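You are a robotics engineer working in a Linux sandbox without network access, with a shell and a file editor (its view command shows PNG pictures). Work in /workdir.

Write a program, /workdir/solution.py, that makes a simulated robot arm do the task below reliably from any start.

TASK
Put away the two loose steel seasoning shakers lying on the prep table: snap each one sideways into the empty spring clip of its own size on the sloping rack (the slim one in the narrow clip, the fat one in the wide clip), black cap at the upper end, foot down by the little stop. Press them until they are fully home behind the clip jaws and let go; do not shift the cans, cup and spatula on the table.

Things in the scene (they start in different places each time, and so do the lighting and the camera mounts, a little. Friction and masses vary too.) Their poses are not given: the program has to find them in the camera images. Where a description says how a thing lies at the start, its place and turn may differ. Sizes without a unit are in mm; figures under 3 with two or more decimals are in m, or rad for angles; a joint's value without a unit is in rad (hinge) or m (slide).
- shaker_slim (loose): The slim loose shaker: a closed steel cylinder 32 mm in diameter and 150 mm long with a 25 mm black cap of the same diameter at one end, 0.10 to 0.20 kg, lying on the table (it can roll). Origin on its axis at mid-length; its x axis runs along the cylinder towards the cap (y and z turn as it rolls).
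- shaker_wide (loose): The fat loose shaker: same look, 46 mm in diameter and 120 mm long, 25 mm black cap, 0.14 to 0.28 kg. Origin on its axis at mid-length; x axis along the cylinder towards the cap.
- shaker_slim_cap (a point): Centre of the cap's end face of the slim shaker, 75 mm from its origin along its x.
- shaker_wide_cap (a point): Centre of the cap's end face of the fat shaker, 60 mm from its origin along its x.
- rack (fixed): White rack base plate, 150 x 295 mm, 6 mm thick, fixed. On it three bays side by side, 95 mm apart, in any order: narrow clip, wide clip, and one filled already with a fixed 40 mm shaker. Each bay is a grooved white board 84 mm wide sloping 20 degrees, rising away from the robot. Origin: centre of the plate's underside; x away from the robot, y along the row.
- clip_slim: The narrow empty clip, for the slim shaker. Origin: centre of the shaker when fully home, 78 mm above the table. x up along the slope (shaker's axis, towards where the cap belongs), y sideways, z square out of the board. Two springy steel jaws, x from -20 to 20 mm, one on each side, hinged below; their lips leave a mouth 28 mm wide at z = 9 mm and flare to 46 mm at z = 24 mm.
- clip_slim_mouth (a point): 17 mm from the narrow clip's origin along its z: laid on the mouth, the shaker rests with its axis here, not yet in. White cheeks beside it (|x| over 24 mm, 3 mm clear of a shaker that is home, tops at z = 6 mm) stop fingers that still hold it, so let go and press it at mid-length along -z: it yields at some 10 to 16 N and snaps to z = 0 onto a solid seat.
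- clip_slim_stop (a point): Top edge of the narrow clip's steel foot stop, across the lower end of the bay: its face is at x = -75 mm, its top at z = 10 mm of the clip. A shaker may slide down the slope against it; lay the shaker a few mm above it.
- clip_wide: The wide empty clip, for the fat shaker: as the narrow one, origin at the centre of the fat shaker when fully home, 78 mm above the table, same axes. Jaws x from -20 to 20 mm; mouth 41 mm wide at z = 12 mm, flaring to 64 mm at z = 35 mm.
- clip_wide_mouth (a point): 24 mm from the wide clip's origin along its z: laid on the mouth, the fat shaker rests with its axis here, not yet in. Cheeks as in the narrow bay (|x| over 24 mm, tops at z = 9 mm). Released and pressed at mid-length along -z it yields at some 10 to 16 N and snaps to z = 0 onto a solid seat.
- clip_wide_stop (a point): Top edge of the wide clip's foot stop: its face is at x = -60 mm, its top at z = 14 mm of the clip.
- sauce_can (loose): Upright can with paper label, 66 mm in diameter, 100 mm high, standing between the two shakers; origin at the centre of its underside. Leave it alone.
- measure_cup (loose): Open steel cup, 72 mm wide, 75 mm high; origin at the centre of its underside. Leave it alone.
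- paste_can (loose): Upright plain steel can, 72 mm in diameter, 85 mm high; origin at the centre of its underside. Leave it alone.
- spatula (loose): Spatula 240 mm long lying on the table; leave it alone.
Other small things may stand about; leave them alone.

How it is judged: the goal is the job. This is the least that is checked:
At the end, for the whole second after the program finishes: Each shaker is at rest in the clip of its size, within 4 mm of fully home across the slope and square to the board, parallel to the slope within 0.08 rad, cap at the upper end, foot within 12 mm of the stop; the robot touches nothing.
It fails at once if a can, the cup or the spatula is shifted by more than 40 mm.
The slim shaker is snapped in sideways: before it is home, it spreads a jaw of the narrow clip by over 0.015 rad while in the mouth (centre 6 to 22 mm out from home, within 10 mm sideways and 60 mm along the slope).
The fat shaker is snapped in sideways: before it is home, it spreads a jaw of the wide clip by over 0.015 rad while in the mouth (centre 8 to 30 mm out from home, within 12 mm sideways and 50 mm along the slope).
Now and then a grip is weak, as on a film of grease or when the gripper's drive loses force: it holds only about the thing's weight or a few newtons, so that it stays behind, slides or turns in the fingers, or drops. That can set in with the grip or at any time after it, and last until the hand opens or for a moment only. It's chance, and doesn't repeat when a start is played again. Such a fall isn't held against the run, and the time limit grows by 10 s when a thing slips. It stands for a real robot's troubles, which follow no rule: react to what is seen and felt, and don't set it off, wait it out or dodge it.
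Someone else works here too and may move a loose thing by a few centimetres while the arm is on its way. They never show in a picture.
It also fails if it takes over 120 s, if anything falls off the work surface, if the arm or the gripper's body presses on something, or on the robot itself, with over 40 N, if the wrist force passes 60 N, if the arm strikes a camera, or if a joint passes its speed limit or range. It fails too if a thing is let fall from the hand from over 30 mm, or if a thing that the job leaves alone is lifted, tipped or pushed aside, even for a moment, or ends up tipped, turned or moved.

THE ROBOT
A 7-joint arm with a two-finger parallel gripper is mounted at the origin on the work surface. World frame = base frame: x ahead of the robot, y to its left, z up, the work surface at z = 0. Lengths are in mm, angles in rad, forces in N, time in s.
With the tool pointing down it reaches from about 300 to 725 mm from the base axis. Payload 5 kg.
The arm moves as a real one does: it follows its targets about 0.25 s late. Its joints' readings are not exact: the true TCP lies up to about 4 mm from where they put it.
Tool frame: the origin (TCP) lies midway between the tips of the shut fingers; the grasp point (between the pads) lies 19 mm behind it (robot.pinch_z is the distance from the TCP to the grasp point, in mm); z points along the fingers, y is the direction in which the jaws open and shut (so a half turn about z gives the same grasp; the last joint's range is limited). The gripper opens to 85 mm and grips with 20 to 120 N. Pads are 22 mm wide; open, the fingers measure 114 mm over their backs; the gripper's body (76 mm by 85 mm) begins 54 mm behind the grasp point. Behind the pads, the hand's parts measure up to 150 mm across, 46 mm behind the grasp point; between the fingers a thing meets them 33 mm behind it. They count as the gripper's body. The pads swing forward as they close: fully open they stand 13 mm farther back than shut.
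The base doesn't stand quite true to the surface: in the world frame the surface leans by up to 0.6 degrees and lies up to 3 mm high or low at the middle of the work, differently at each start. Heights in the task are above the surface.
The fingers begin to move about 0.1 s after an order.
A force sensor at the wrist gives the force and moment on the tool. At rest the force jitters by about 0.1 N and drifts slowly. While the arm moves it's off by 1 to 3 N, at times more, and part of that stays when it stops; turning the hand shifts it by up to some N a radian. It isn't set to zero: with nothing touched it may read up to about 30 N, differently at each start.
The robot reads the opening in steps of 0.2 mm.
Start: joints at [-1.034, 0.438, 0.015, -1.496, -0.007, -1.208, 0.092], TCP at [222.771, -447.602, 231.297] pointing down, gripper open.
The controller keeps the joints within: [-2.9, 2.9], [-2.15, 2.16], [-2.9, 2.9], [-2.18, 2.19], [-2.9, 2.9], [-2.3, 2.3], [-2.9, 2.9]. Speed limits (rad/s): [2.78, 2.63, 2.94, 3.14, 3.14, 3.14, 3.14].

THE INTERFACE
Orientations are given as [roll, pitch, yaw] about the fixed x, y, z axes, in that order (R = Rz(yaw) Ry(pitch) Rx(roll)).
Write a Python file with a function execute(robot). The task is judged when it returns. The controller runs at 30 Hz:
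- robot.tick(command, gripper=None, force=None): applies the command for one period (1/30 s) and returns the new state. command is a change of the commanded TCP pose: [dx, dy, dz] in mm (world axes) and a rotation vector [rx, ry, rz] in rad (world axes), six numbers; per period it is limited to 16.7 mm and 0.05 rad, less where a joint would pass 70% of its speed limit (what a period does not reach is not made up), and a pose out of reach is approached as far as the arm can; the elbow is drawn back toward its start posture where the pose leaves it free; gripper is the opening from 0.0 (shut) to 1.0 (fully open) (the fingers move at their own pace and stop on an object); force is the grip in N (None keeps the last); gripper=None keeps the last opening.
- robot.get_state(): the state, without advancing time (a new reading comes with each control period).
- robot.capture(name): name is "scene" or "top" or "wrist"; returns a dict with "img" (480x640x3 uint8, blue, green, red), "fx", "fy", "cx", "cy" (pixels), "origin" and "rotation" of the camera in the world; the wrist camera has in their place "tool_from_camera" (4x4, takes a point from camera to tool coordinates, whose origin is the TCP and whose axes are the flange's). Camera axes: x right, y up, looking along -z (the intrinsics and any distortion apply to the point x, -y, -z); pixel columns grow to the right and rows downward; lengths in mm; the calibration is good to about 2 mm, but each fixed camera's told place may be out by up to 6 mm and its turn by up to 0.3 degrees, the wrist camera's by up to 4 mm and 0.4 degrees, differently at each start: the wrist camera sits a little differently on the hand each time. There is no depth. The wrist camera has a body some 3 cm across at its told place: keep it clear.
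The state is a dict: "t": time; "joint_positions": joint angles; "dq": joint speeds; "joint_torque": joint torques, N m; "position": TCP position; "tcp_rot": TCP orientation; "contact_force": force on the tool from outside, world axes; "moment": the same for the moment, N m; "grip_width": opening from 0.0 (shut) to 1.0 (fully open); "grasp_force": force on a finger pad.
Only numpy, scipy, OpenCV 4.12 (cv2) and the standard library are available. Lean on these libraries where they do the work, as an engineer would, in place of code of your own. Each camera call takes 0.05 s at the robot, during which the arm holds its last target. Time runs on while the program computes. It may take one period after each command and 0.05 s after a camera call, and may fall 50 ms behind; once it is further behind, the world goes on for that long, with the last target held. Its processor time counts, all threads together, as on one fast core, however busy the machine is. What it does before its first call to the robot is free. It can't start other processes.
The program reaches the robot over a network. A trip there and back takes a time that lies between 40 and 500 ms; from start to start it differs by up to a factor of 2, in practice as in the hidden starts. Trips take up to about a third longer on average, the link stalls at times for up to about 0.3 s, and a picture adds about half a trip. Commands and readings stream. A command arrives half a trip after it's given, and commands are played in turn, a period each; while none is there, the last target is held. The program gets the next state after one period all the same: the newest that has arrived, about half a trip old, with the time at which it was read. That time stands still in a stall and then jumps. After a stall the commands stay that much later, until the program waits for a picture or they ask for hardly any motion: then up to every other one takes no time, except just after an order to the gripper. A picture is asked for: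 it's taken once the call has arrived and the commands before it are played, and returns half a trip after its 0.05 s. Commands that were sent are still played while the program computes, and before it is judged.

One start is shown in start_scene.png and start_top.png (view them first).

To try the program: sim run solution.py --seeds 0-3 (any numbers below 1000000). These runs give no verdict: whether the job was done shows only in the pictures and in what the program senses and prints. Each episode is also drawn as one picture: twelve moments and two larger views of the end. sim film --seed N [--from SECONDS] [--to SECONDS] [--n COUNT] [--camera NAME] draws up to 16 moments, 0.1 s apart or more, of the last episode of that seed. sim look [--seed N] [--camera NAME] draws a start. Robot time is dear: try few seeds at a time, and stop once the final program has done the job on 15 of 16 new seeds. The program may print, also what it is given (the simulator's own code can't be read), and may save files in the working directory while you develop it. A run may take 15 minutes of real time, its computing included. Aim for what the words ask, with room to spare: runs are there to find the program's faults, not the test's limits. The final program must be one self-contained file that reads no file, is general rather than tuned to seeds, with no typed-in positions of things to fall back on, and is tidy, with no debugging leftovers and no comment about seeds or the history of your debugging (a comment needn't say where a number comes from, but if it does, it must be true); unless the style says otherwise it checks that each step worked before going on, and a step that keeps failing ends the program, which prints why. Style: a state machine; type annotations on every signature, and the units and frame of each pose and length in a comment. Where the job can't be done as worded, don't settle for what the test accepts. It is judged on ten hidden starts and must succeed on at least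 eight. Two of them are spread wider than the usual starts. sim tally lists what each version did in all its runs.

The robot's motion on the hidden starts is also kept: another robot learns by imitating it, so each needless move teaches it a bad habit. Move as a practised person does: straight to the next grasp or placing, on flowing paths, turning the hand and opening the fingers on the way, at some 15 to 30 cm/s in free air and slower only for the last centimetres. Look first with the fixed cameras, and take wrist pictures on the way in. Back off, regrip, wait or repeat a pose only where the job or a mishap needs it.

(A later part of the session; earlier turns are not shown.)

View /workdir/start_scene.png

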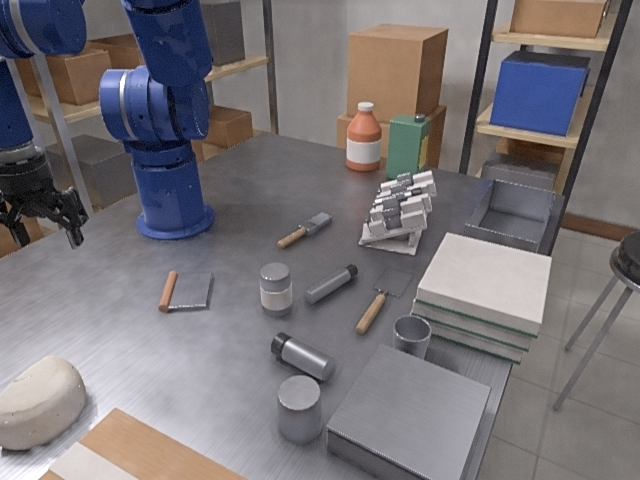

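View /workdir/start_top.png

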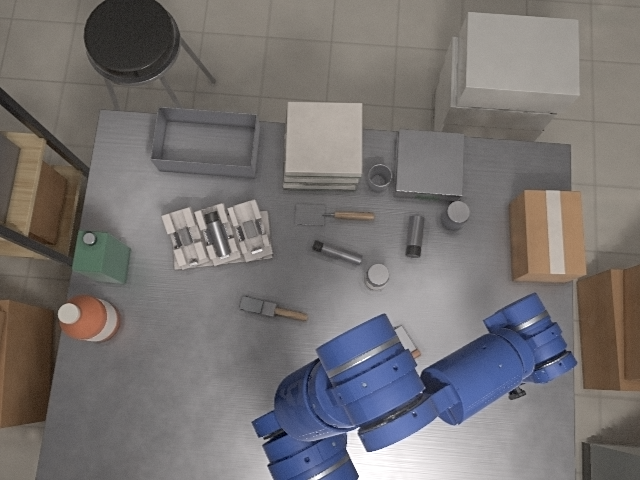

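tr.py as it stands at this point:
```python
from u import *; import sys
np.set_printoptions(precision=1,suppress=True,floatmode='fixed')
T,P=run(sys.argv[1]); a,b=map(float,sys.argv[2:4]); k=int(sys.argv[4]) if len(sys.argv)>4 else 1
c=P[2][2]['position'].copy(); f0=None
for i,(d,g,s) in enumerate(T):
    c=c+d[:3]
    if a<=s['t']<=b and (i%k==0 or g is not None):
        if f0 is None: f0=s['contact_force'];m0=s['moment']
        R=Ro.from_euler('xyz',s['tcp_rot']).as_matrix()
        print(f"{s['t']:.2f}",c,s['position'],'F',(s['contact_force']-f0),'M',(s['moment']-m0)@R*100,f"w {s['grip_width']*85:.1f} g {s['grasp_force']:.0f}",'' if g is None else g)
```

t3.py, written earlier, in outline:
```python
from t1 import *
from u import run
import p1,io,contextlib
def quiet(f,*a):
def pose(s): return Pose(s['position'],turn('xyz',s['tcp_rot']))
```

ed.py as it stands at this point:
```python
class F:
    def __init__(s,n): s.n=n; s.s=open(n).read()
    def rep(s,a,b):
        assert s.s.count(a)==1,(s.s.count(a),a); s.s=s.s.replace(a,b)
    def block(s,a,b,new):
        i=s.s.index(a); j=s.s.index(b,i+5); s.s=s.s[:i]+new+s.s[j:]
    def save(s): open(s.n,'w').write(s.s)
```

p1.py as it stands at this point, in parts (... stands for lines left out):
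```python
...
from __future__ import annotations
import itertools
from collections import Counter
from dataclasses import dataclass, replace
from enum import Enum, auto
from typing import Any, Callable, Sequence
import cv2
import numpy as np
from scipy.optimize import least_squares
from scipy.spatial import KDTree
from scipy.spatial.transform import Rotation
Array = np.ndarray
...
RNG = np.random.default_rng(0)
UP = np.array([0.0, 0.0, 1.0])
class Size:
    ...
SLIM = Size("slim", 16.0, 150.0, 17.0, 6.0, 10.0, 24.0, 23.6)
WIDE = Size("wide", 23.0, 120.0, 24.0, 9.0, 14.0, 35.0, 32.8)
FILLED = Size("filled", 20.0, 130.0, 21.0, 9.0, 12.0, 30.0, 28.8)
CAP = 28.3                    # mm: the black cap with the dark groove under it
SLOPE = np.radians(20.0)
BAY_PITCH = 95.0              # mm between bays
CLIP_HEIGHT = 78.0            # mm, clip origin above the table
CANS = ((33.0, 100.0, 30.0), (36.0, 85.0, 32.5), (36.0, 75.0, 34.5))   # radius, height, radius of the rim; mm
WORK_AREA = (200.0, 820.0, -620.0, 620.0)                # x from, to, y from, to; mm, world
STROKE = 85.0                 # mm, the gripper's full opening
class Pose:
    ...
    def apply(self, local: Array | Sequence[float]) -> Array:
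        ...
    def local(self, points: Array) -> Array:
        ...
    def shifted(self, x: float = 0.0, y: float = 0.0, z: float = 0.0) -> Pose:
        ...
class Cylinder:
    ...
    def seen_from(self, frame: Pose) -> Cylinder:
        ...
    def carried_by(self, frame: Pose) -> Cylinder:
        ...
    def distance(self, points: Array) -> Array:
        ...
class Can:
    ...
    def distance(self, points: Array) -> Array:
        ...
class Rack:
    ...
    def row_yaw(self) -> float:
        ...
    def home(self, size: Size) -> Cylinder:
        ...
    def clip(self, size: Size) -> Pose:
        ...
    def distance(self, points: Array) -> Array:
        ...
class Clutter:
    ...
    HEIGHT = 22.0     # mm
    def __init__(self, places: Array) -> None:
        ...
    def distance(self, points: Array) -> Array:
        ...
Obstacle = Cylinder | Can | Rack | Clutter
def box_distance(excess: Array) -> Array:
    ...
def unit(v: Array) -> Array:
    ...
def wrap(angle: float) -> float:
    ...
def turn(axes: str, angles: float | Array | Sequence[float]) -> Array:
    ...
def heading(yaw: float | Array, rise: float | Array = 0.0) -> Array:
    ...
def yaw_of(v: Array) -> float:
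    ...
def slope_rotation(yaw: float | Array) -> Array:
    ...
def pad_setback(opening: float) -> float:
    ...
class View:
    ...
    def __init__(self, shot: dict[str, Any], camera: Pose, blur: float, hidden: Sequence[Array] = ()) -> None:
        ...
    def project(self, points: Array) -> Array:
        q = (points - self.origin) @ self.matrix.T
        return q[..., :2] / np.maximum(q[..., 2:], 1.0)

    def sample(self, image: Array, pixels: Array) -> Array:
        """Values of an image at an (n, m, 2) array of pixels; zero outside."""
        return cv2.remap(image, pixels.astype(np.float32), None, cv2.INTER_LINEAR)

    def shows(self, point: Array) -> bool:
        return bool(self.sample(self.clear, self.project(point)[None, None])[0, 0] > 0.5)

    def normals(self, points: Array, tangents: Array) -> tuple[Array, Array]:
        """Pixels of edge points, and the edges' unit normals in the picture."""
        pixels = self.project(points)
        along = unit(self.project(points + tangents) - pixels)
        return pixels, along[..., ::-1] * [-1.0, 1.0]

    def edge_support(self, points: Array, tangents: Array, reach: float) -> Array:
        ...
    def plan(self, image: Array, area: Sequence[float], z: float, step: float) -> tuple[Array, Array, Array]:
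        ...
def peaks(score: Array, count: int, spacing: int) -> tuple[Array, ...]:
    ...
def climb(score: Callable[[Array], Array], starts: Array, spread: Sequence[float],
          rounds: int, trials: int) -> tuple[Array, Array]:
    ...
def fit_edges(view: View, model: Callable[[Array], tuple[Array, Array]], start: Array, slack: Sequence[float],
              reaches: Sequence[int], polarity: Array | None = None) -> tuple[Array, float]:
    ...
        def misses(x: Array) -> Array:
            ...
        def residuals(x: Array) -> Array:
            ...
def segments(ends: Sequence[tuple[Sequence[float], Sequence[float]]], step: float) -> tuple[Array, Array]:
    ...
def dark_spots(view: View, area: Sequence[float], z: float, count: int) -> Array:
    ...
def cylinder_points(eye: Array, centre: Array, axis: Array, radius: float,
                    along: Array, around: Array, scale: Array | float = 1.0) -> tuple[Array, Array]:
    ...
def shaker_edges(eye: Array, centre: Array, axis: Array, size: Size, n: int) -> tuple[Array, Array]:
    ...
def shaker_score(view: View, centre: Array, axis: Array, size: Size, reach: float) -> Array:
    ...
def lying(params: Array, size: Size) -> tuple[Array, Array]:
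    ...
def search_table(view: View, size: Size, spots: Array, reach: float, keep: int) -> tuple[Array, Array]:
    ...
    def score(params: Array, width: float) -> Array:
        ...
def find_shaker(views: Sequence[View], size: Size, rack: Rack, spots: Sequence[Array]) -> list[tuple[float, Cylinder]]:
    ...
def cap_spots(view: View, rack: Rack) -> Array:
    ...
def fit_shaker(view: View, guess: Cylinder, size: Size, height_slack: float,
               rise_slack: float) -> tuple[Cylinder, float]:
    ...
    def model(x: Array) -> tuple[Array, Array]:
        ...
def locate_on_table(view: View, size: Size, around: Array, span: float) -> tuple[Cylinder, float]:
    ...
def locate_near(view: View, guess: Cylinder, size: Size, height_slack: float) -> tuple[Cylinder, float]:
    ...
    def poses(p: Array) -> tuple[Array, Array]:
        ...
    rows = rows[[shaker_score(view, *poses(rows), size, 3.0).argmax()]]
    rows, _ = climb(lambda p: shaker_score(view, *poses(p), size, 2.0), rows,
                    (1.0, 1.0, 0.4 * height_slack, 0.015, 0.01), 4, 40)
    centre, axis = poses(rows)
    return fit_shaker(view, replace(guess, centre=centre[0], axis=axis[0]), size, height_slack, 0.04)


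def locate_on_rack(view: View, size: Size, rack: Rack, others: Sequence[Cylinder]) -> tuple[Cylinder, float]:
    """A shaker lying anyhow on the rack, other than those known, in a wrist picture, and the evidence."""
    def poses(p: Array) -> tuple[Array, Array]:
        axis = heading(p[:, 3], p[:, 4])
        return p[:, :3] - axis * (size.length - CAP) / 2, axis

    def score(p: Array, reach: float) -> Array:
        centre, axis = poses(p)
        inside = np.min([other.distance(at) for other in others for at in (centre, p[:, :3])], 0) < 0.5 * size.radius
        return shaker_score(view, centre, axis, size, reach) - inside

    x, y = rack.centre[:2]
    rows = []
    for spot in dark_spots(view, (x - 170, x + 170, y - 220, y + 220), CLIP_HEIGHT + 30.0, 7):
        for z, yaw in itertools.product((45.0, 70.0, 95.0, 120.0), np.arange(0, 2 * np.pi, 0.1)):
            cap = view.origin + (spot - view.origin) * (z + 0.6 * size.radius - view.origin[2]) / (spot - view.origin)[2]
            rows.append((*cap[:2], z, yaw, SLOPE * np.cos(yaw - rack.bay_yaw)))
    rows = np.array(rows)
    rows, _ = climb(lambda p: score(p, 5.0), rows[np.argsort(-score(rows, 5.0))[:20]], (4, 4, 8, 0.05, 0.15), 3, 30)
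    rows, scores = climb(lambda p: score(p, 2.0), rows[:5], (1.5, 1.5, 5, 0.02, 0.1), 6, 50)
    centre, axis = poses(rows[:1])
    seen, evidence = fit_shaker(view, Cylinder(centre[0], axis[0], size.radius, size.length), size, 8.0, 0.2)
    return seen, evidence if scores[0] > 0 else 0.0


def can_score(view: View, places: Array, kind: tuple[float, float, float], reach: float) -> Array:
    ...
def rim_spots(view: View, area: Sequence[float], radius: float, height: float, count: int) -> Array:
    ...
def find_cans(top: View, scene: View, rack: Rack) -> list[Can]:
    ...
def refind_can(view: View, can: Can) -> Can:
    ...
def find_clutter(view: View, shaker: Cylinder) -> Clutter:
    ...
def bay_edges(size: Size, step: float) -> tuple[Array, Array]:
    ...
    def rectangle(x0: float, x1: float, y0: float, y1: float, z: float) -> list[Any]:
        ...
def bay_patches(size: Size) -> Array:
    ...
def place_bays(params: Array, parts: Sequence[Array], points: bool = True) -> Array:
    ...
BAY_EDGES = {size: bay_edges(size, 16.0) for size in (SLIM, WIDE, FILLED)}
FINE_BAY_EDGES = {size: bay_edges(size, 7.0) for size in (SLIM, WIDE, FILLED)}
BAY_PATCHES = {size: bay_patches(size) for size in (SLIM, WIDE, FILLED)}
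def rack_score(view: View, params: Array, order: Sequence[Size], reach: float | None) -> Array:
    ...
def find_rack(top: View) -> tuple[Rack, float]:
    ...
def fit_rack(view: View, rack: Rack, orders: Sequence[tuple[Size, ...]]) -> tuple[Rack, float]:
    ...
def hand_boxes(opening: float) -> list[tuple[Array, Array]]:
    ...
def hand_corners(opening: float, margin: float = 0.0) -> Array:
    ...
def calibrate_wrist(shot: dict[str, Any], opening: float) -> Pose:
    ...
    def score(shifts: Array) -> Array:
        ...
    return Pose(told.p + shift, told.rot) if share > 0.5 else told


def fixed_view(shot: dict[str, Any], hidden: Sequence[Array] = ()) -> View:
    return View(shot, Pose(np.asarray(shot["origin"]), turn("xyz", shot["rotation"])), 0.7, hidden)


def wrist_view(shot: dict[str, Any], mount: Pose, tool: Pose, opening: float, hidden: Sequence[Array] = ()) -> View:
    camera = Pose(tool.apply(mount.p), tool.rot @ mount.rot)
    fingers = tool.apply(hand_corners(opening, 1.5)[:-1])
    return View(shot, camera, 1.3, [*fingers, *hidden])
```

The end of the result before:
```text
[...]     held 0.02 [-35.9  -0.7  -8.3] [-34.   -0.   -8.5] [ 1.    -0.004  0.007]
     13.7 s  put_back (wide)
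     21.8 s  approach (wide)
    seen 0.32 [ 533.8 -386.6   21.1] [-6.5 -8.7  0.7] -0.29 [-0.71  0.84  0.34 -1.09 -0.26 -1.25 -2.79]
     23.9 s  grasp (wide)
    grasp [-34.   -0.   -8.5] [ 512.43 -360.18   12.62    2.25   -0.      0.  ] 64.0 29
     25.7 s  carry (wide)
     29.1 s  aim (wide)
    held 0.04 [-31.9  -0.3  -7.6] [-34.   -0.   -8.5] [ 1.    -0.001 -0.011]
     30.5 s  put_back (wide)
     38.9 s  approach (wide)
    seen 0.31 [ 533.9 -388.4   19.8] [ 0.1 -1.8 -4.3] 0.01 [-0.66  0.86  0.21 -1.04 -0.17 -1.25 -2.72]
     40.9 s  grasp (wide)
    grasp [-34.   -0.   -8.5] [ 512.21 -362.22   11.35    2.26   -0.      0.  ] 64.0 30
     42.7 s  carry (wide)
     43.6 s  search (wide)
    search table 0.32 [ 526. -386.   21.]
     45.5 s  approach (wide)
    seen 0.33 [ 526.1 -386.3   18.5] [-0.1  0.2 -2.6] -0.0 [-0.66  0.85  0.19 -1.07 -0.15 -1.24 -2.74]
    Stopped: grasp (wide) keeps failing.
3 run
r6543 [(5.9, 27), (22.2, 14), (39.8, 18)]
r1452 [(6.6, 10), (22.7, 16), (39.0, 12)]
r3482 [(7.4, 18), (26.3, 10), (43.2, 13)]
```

```bash
cd /workdir; python3 tr.py r3482 42.9 43.8 1; cat > t5.py <<'E'
from t3 import *
A=[]
for name in ('r6543','r1452','r3482'):
    T,P=run(name); m=quiet(calibrate_wrist,P[2][1],85); n=0
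    for k,c,s in P[3:]:
        w=s['grip_width']*85
        if s['position'][1]<100 or n>2: continue
        n+=1
        z=SLIM if w<38 else WIDE; t=pose(s); v=wrist_view(c,m,t,w); g=Cylinder(np.array([-34,0,-6-pad_setback(2*z.radius)]),np.array([1.,0,0]),z.radius,z.length).carried_by(t)
        im=c['img'].copy(); im[v.clear<.5,0]+=50
        seen,e=locate_near(v,g,z,1.); print(name,round(e,2),seen.seen_from(t).centre,seen.seen_from(t).axis)
        dots(im,v,shaker_edges(v.origin,seen.centre[None],seen.axis[None],z,12)[0],(0,0,255)); A.append(im)
while len(A)%3: A.append(A[0]*0)
cv2.imwrite('m.png',np.vstack([np.hstack(A[i:i+3]) for i in range(0,len(A),3)]))
E
OMP_NUM_THREADS=1 python3 t5.py
```

View /workdir/m.png

```text
42.90 [ 512.2 -362.2   16.5] [ 512.7 -362.8   13.3] F [0.0 0.0 0.0] M [0.0 0.0 0.0] w 64.0 g 0 
42.93 [ 512.2 -362.2   19.1] [ 512.7 -362.8   13.1] F [-0.2 -0.1  0.0] M [0.6 0.1 0.9] w 64.0 g 0 
42.97 [ 512.2 -362.2   22.5] [ 512.7 -362.8   12.9] F [-0.1 -0.0  0.2] M [1.2 0.3 0.6] w 64.0 g 0 
43.00 [ 512.2 -362.2   26.5] [ 512.6 -362.8   12.8] F [-0.1 -0.1  0.2] M [1.2 0.5 0.7] w 64.0 g 0 
43.04 [ 512.2 -362.2   31.2] [ 512.6 -362.7   12.6] F [-0.2  0.0  0.2] M [ 0.7 -0.6 -0.0] w 64.0 g 0 
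43.07 [ 512.2 -362.2   36.4] [ 512.5 -362.7   12.5] F [-0.2 -0.1  0.1] M [ 0.4 -0.5  0.2] w 63.4 g 0 
43.09 [ 512.2 -362.2   42.2] [ 512.5 -362.7   12.4] F [-0.1 -0.0  0.0] M [ 0.8 -0.2  0.3] w 60.5 g 0 
43.12 [ 512.2 -362.2   48.3] [ 512.5 -362.6   12.3] F [-0.1  0.1  0.2] M [ 0.8  0.1 -0.0] w 55.8 g 0 
43.16 [ 512.2 -362.2   54.7] [ 512.4 -362.6   12.3] F [-0.2 -0.0  0.1] M [1.2 0.2 0.4] w 51.0 g 0 
43.19 [ 512.2 -362.2   61.3] [ 512.5 -362.6   12.3] F [ 0.2 -0.8  0.4] M [ 32.5 -15.7  -3.0] w 46.0 g 1 
43.23 [ 512.2 -362.2   67.9] [ 512.5 -362.7   12.4] F [ 0.6 -0.2 14.0] M [ -7.5 -13.4   0.2] w 45.1 g 21 
43.27 [ 512.2 -362.2   74.6] [ 512.5 -362.7   12.4] F [ 1.6  0.7 13.2] M [-35.6 -12.9   0.2] w 45.1 g 21 
43.30 [ 512.2 -362.2   81.3] [ 512.5 -362.7   12.4] F [ 1.5  0.4 12.7] M [-27.4 -14.6   0.9] w 45.1 g 21 
43.33 [ 512.2 -362.2   87.9] [ 512.5 -362.7   12.4] F [ 1.3  0.2 12.3] M [-24.9 -14.9   1.2] w 45.1 g 21 
43.36 [ 512.2 -362.2   94.6] [ 512.5 -362.6   12.3] F [2.0 0.4 1.4] M [-23.4  -8.2  -5.9] w 44.9 g 21 
43.38 [ 512.2 -362.2  101.2] [ 512.4 -362.3   12.3] F [ 1.1 -0.3 -2.2] M [-3.5 -9.7  1.2] w 44.9 g 20 
43.42 [ 512.2 -362.2  107.9] [ 511.5 -361.5   12.8] F [ 1.4  0.5 -2.4] M [-5.7 -6.8 -1.3] w 44.9 g 20 
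43.47 [ 512.2 -362.2  114.5] [ 509.1 -360.2   15.3] F [ 0.3  0.5 -2.1] M [ 0.8  0.5 -0.1] w 44.9 g 20 
43.49 [ 512.3 -361.9  121.0] [ 508.1 -359.8   17.4] F [ 0.1  0.2 -2.5] M [1.8 0.1 0.9] w 44.9 g 20 
43.52 [ 512.3 -361.4  127.3] [ 507.1 -359.4   21.3] F [-0.3  0.8 -1.9] M [ 1.3  3.5 -0.0] w 44.9 g 18 
43.57 [ 512.4 -360.4  133.2] [ 507.0 -359.8   27.9] F [-0.8  0.1 -0.5] M [2.6 3.1 1.0] w 41.3 g 0 
43.60 [ 512.6 -358.9  138.8] [ 507.7 -360.7   34.3] F [-0.3 -0.0 -0.6] M [1.8 0.2 1.5] w 36.2 g 0 
43.63 [ 512.6 -358.9  138.8] [ 508.6 -361.7   41.2] F [ 0.4  0.3 -0.2] M [ 0.8 -0.4  0.7] w 30.9 g 0 0.8235294117647058
43.67 [ 512.6 -358.9  139.0] [ 509.5 -362.7   48.5] F [0.1 0.2 0.0] M [ 0.3 -1.4  0.7] w 25.6 g 0 
43.70 [ 512.5 -358.9  139.3] [ 510.2 -363.7   55.6] F [-0.0  0.3  0.7] M [ 0.9 -2.6  1.1] w 20.3 g 0 
43.73 [ 512.5 -358.9  140.0] [ 510.5 -364.2   60.8] F [0.1 0.4 0.6] M [ 0.3 -1.7  0.9] w 16.3 g 0 
43.76 [ 512.4 -358.9  141.3] [ 510.7 -364.7   67.5] F [-0.1 -0.1  0.4] M [ 3.0 -1.6  0.5] w 10.9 g 0 
43.80 [ 512.3 -359.0  143.2] [ 510.8 -364.7   75.5] F [ 0.5  0.7 -0.1] M [ 2.2 -0.9  1.1] w 4.2 g 0 
43.80 [ 512.1 -359.1  145.9] [ 510.8 -364.7   75.5] F [ 0.5  0.7 -0.1] M [ 2.2 -0.9  1.1] w 4.2 g 0 
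43.80 [ 511.8 -359.1  149.6] [ 510.8 -364.7   75.5] F [ 0.5  0.7 -0.1] M [ 2.2 -0.9  1.1] w 4.2 g 0 
43.80 [ 511.5 -359.3  154.2] [ 510.8 -364.7   75.5] F [ 0.5  0.7 -0.1] M [ 2.2 -0.9  1.1] w 4.2 g 0 
43.80 [ 511.1 -359.4  159.6] [ 510.8 -364.7   75.5] F [ 0.5  0.7 -0.1] M [ 2.2 -0.9  1.1] w 4.2 g 0 
43.80 [ 510.7 -359.5  165.6] [ 510.8 -364.7   75.5] F [ 0.5  0.7 -0.1] M [ 2.2 -0.9  1.1] w 4.2 g 0 
r6543 0.05 [-22.15   0.29  -8.81] [ 1.   -0.02  0.01]
r6543 0.04 [-20.84  -1.33  -8.3 ] [ 1.    0.02 -0.03]
r6543 0.06 [-23.19   0.84  -8.48] [ 1.   -0.03  0.01]
r1452 0.1 [-34.24   0.5   -5.99] [ 1.   -0.02  0.03]
r1452 0.11 [-34.72   1.14  -6.58] [ 1.   -0.03  0.05]
r1452 0.09 [-33.79  -0.05  -6.45] [1.   0.01 0.04]
r3482 0.03 [-32.63  -0.92  -8.54] [ 1.   -0.02  0.02]
r3482 0.04 [-31.19  -0.46  -7.79] [ 1.    0.   -0.02]
```

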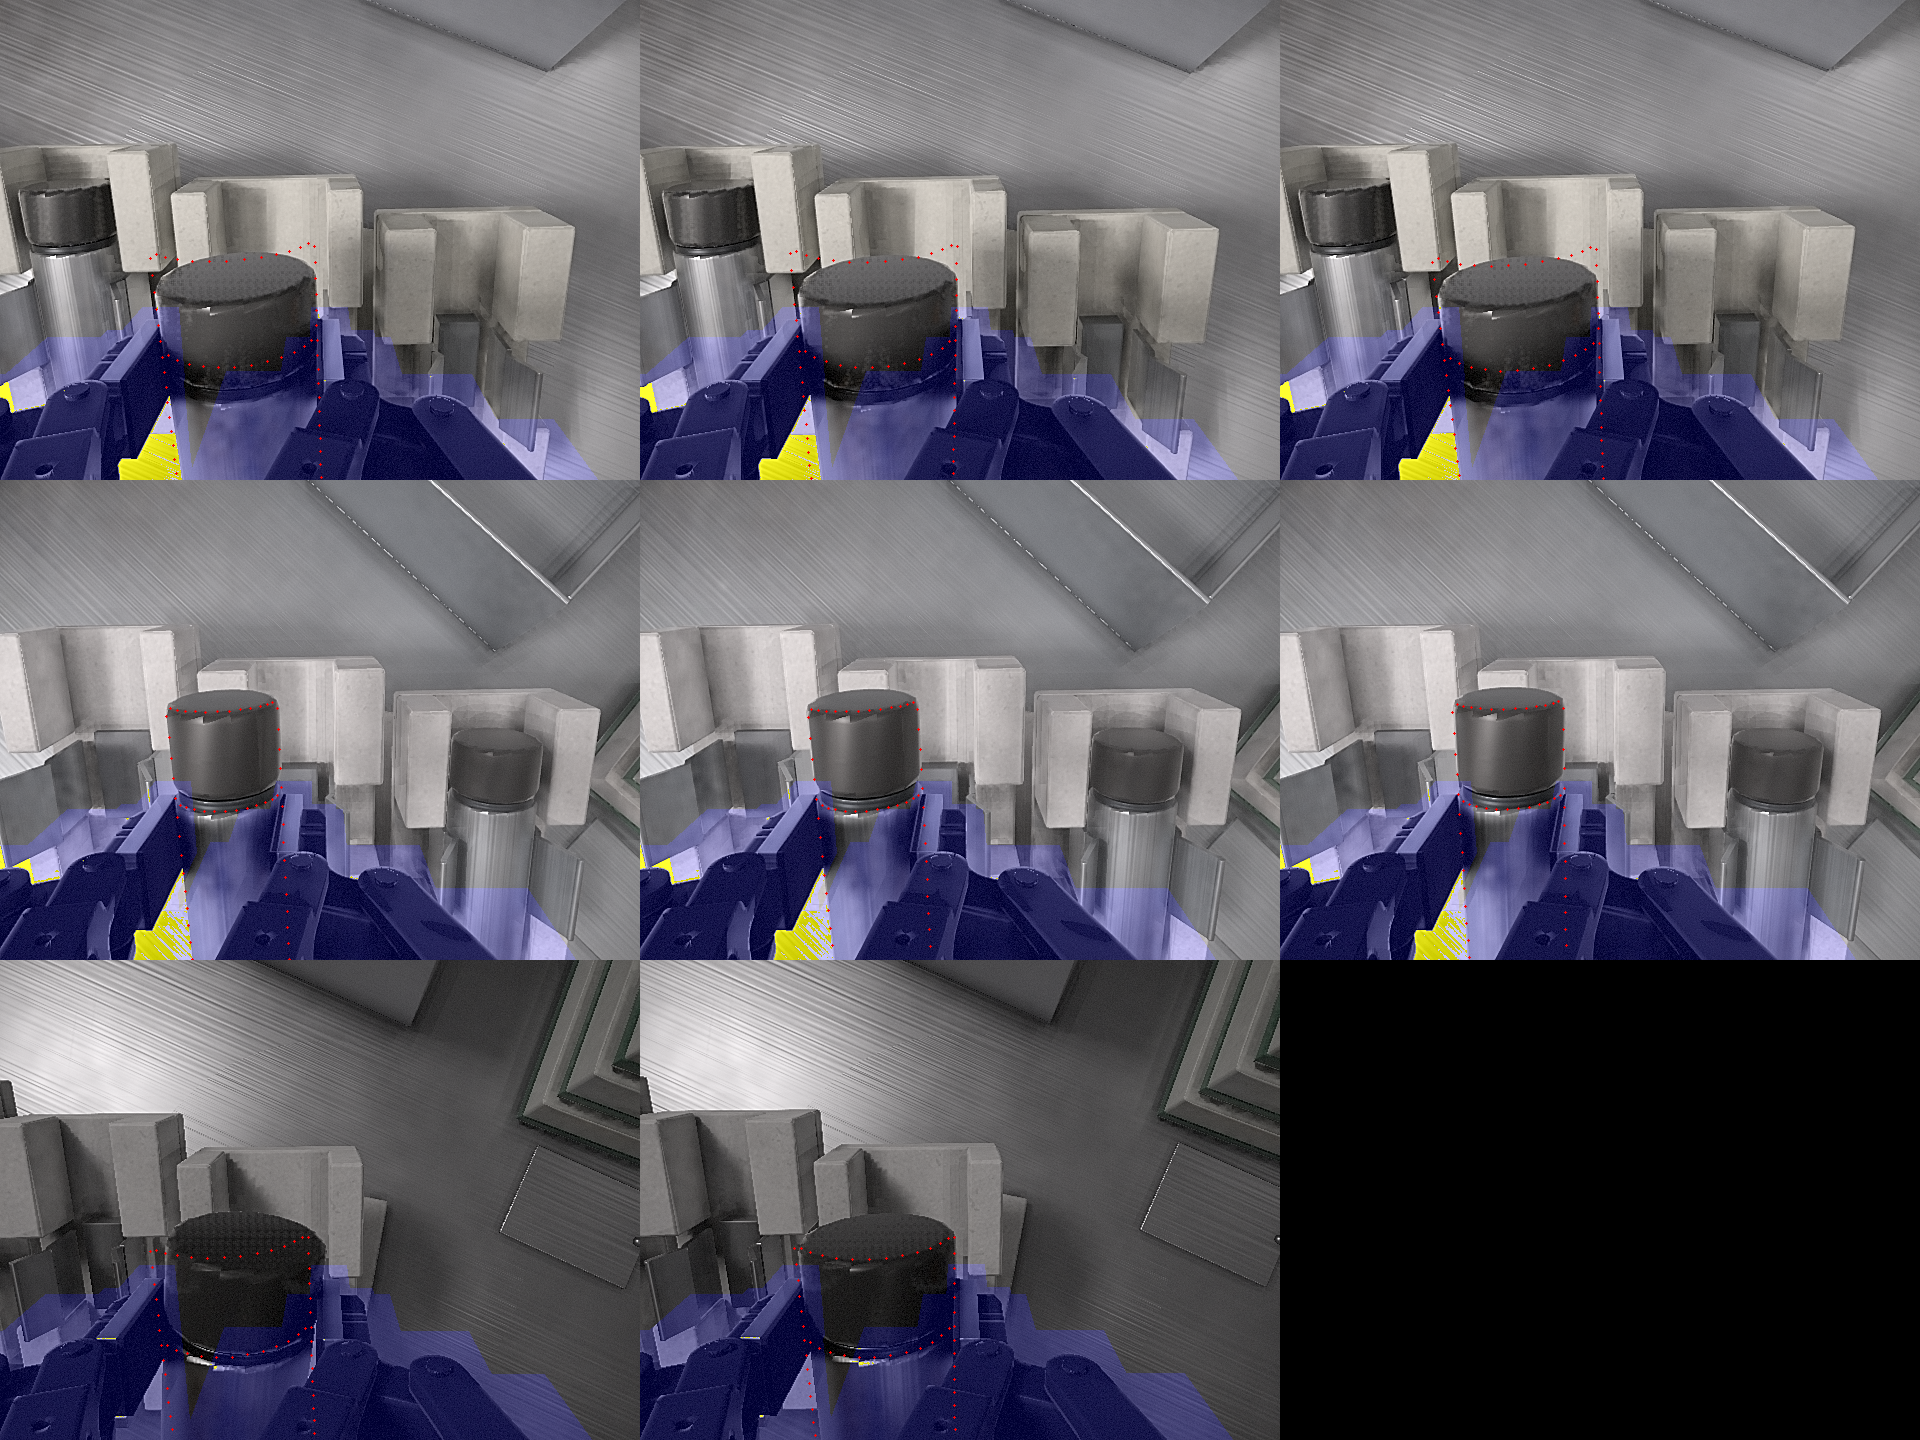

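```bash
cd /workdir; python3 - <<'E'
from ed import F
a=F('p1.py'); b=F('p2.py')
a.rep("def locate_on_rack",'''def locate_in_hand(view: View, held: Cylinder, tool: Pose) -> tuple[Cylinder, float]:
    """A shaker held by its cap end (mm, tool frame) after any slide or turn between the pads, and the evidence.

    Only the cap shows: its outline against the white rack, the near rim of its end and the groove under it.
    """
    half, arc, run = held.length / 2, np.linspace(-0.8, 0.8, 12), np.array([4.0, 8.0, 12.0])
    along = np.r_[half - run, half - run, np.full(24, half - 0.6), np.full(12, half - CAP)]
    around = np.r_[np.ones(3), -np.ones(3), 2.2 + arc, arc, arc]
    pivot = np.array([0.0, 0.0, held.centre[2]])

    def poses(p: Array) -> tuple[Array, Array]:
        axis = heading(0 * p[:, 2], p[:, 2])
        return pivot + axis * p[:, :1] + p[:, 1:2] * [0, 1, 0], axis

    def score(p: Array) -> Array:
        centre, axis = poses(p)
        points, tangents = cylinder_points(view.origin, tool.apply(centre), axis @ tool.rot.T, held.radius, along, around)
        tangents[:, :6] = (axis @ tool.rot.T)[:, None] * around[:6, None]
        pixels, normal = view.normals(points[:, :18], tangents[:, :18])
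        outside, inside = (view.sample(view.tone, pixels + s * normal) for s in (4.0, -4.0))
        return 0.4 * np.tanh((outside - inside) / 0.5).mean(1) + view.edge_support(points, tangents, 2.0).mean(1)

    rows = np.array(list(itertools.product(held.centre[0] + np.arange(-16.0, 17.0), (0.0,), np.arange(-0.48, 0.2, 0.06))))
    rows, scores = climb(score, rows[np.argsort(-score(rows))[:4]], (0.7, 0.5, 0.03), 4, 30)
    centre, axis = poses(rows[:1])
    return replace(held, centre=centre[0], axis=axis[0]), float(scores[0])


def locate_on_rack''')
a.rep('''    def shows(self, point: Array) -> bool:
        return bool(self.sample(self.clear, self.project(point)[None, None])[0, 0] > 0.5)

''','')
a.block("def wrist_view","\0" if 0 else "    return View(shot, camera, 1.3","")  if 0 else None
i=a.s.index("def wrist_view")
a.s=a.s[:i]+'''def wrist_view(shot: dict[str, Any], mount: Pose, tool: Pose, hidden: Sequence[Array]) -> View:
    return View(shot, Pose(tool.apply(mount.p), tool.rot @ mount.rot), 1.3, hidden)
'''
a.save()
E
cat > t5.py <<'E'
from t3 import *
A=[]
for name in ('r6543','r1452','r3482','r4868','r1340'):
    T,P=run(name); m=quiet(calibrate_wrist,P[2][1],85); n=0
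    rack,_=find_rack(fixed_view(P[0][1]))
    for k,c,s in P[3:]:
        w=s['grip_width']*85
        if s['position'][1]<100: continue
        z=SLIM if w<38 else WIDE; t=pose(s); v=wrist_view(c,m,t,[]); g=Cylinder(np.array([-34,0,-6-pad_setback(2*z.radius)]),np.array([1.,0,0]),z.radius,z.length)
        seen,e=locate_in_hand(v,g,t); print(name,round(w),round(e,2),seen.centre,seen.axis,end=' ')
        v=wrist_view(c,m,t,[*t.apply(hand_corners(w,1.5)[:-1]),t.apply(shaker_points(seen))])
        r,sh=fit_rack(v,rack,[rack.order,tuple({SLIM:WIDE,WIDE:SLIM}.get(z,z) for z in rack.order)]); print('      ',r.centre,round(r.bay_yaw,3),round(sh,2))
E
OMP_NUM_THREADS=1 python3 t5.py | sed 's/np.float64//g' | paste - -
```

```text
r6543 44 0.46 [-33.37  -1.59 -10.24] [1.   0.   0.05] [(0.55), (0.47)]	       [531.54 325.25  80.04] 0.426 0.97
r6543 44 0.49 [-34.08  -1.17 -10.66] [1.   0.   0.06] [(0.53), (0.51)]	       [531.66 324.39  80.12] 0.424 0.97
r6543 44 0.44 [-34.42  -1.35 -10.72] [1.   0.   0.06] [(0.55), (0.5)]	       [531.62 325.86  79.88] 0.427 0.98
r1452 30 0.56 [-34.3   -0.67  -8.47] [1.   0.   0.05] [(0.53), (0.5)]	       [593.3  247.7   75.44] 0.801 0.94
r1452 30 0.54 [-34.08  -0.43  -8.95] [1.   0.   0.06] [(0.53), (0.49)]	       [592.71 247.43  75.34] 0.802 0.94
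r1452 30 0.56 [-35.6   -0.04 -15.72] [0.97 0.   0.24] [(0.54), (0.49)]	       [592.69 247.34  75.24] 0.803 0.89
r3482 46 0.4 [-34.93  -0.08  -7.6 ] [ 1.   -0.   -0.03] [(0.54), (0.45)]	       [533.42 316.92  75.59] 0.45 0.9
r3482 44 0.43 [-34.14  -1.08 -10.61] [1.   0.   0.06] [(0.53), (0.47)]	       [532.81 317.31  74.97] 0.45 0.91
r4868 30 0.19 [-47.81  -0.21  14.43] [ 0.91 -0.   -0.4 ] [(0.54), (0.46)]	       [591.94 248.81  74.97] 0.8 0.81
r4868 0 0.24 [-36.44  -0.5  -16.45] [0.97 0.   0.26] [(0.49), (0.45)]	       [592.1  247.03  75.23] 0.799 0.87
r4868 44 0.2 [-47.42  -0.74  -3.85] [ 1.  -0.  -0.1] [(0.4), (0.31)]	       [592.06 248.29  76.08] 0.802 0.78
r4868 0 0.33 [-26.94   1.98 -11.81] [0.98 0.   0.18] [(0.52), (0.36)]	       [592.96 249.71  75.62] 0.798 0.81
r4868 70 0.07 [-18.92   0.72  -7.87] [ 1.   -0.   -0.03] [(0.6), (0.45)]	       [593.37 247.38  76.76] 0.799 0.89
r1340 44 0.29 [-42.03  -0.09  -6.86] [ 1.   -0.   -0.04] [(0.3), (0.25)]	       [532.75 318.11  76.31] 0.451 0.73
r1340 0 0.24 [-36.18   0.62  -2.7 ] [ 0.99 -0.   -0.11] [(0.53), (0.4)]	       [533.26 318.09  76.29] 0.447 0.9
r1340 30 0.16 [-46.64   0.05   8.92] [ 0.95 -0.   -0.32] [(0.46), (0.33)]	       [534.77 318.88  78.25] 0.453 0.77
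r1340 0 0.17 [-36.64  -1.01 -15.78] [0.97 0.   0.24] [(0.49), (0.41)]	       [534.42 319.02  76.97] 0.448 0.77
r1340 70 0.21 [-14.79  -0.78  -1.5 ] [ 0.9  -0.   -0.43] [(0.56), (0.45)]	       [534.91 316.85  78.99] 0.451 0.88
```

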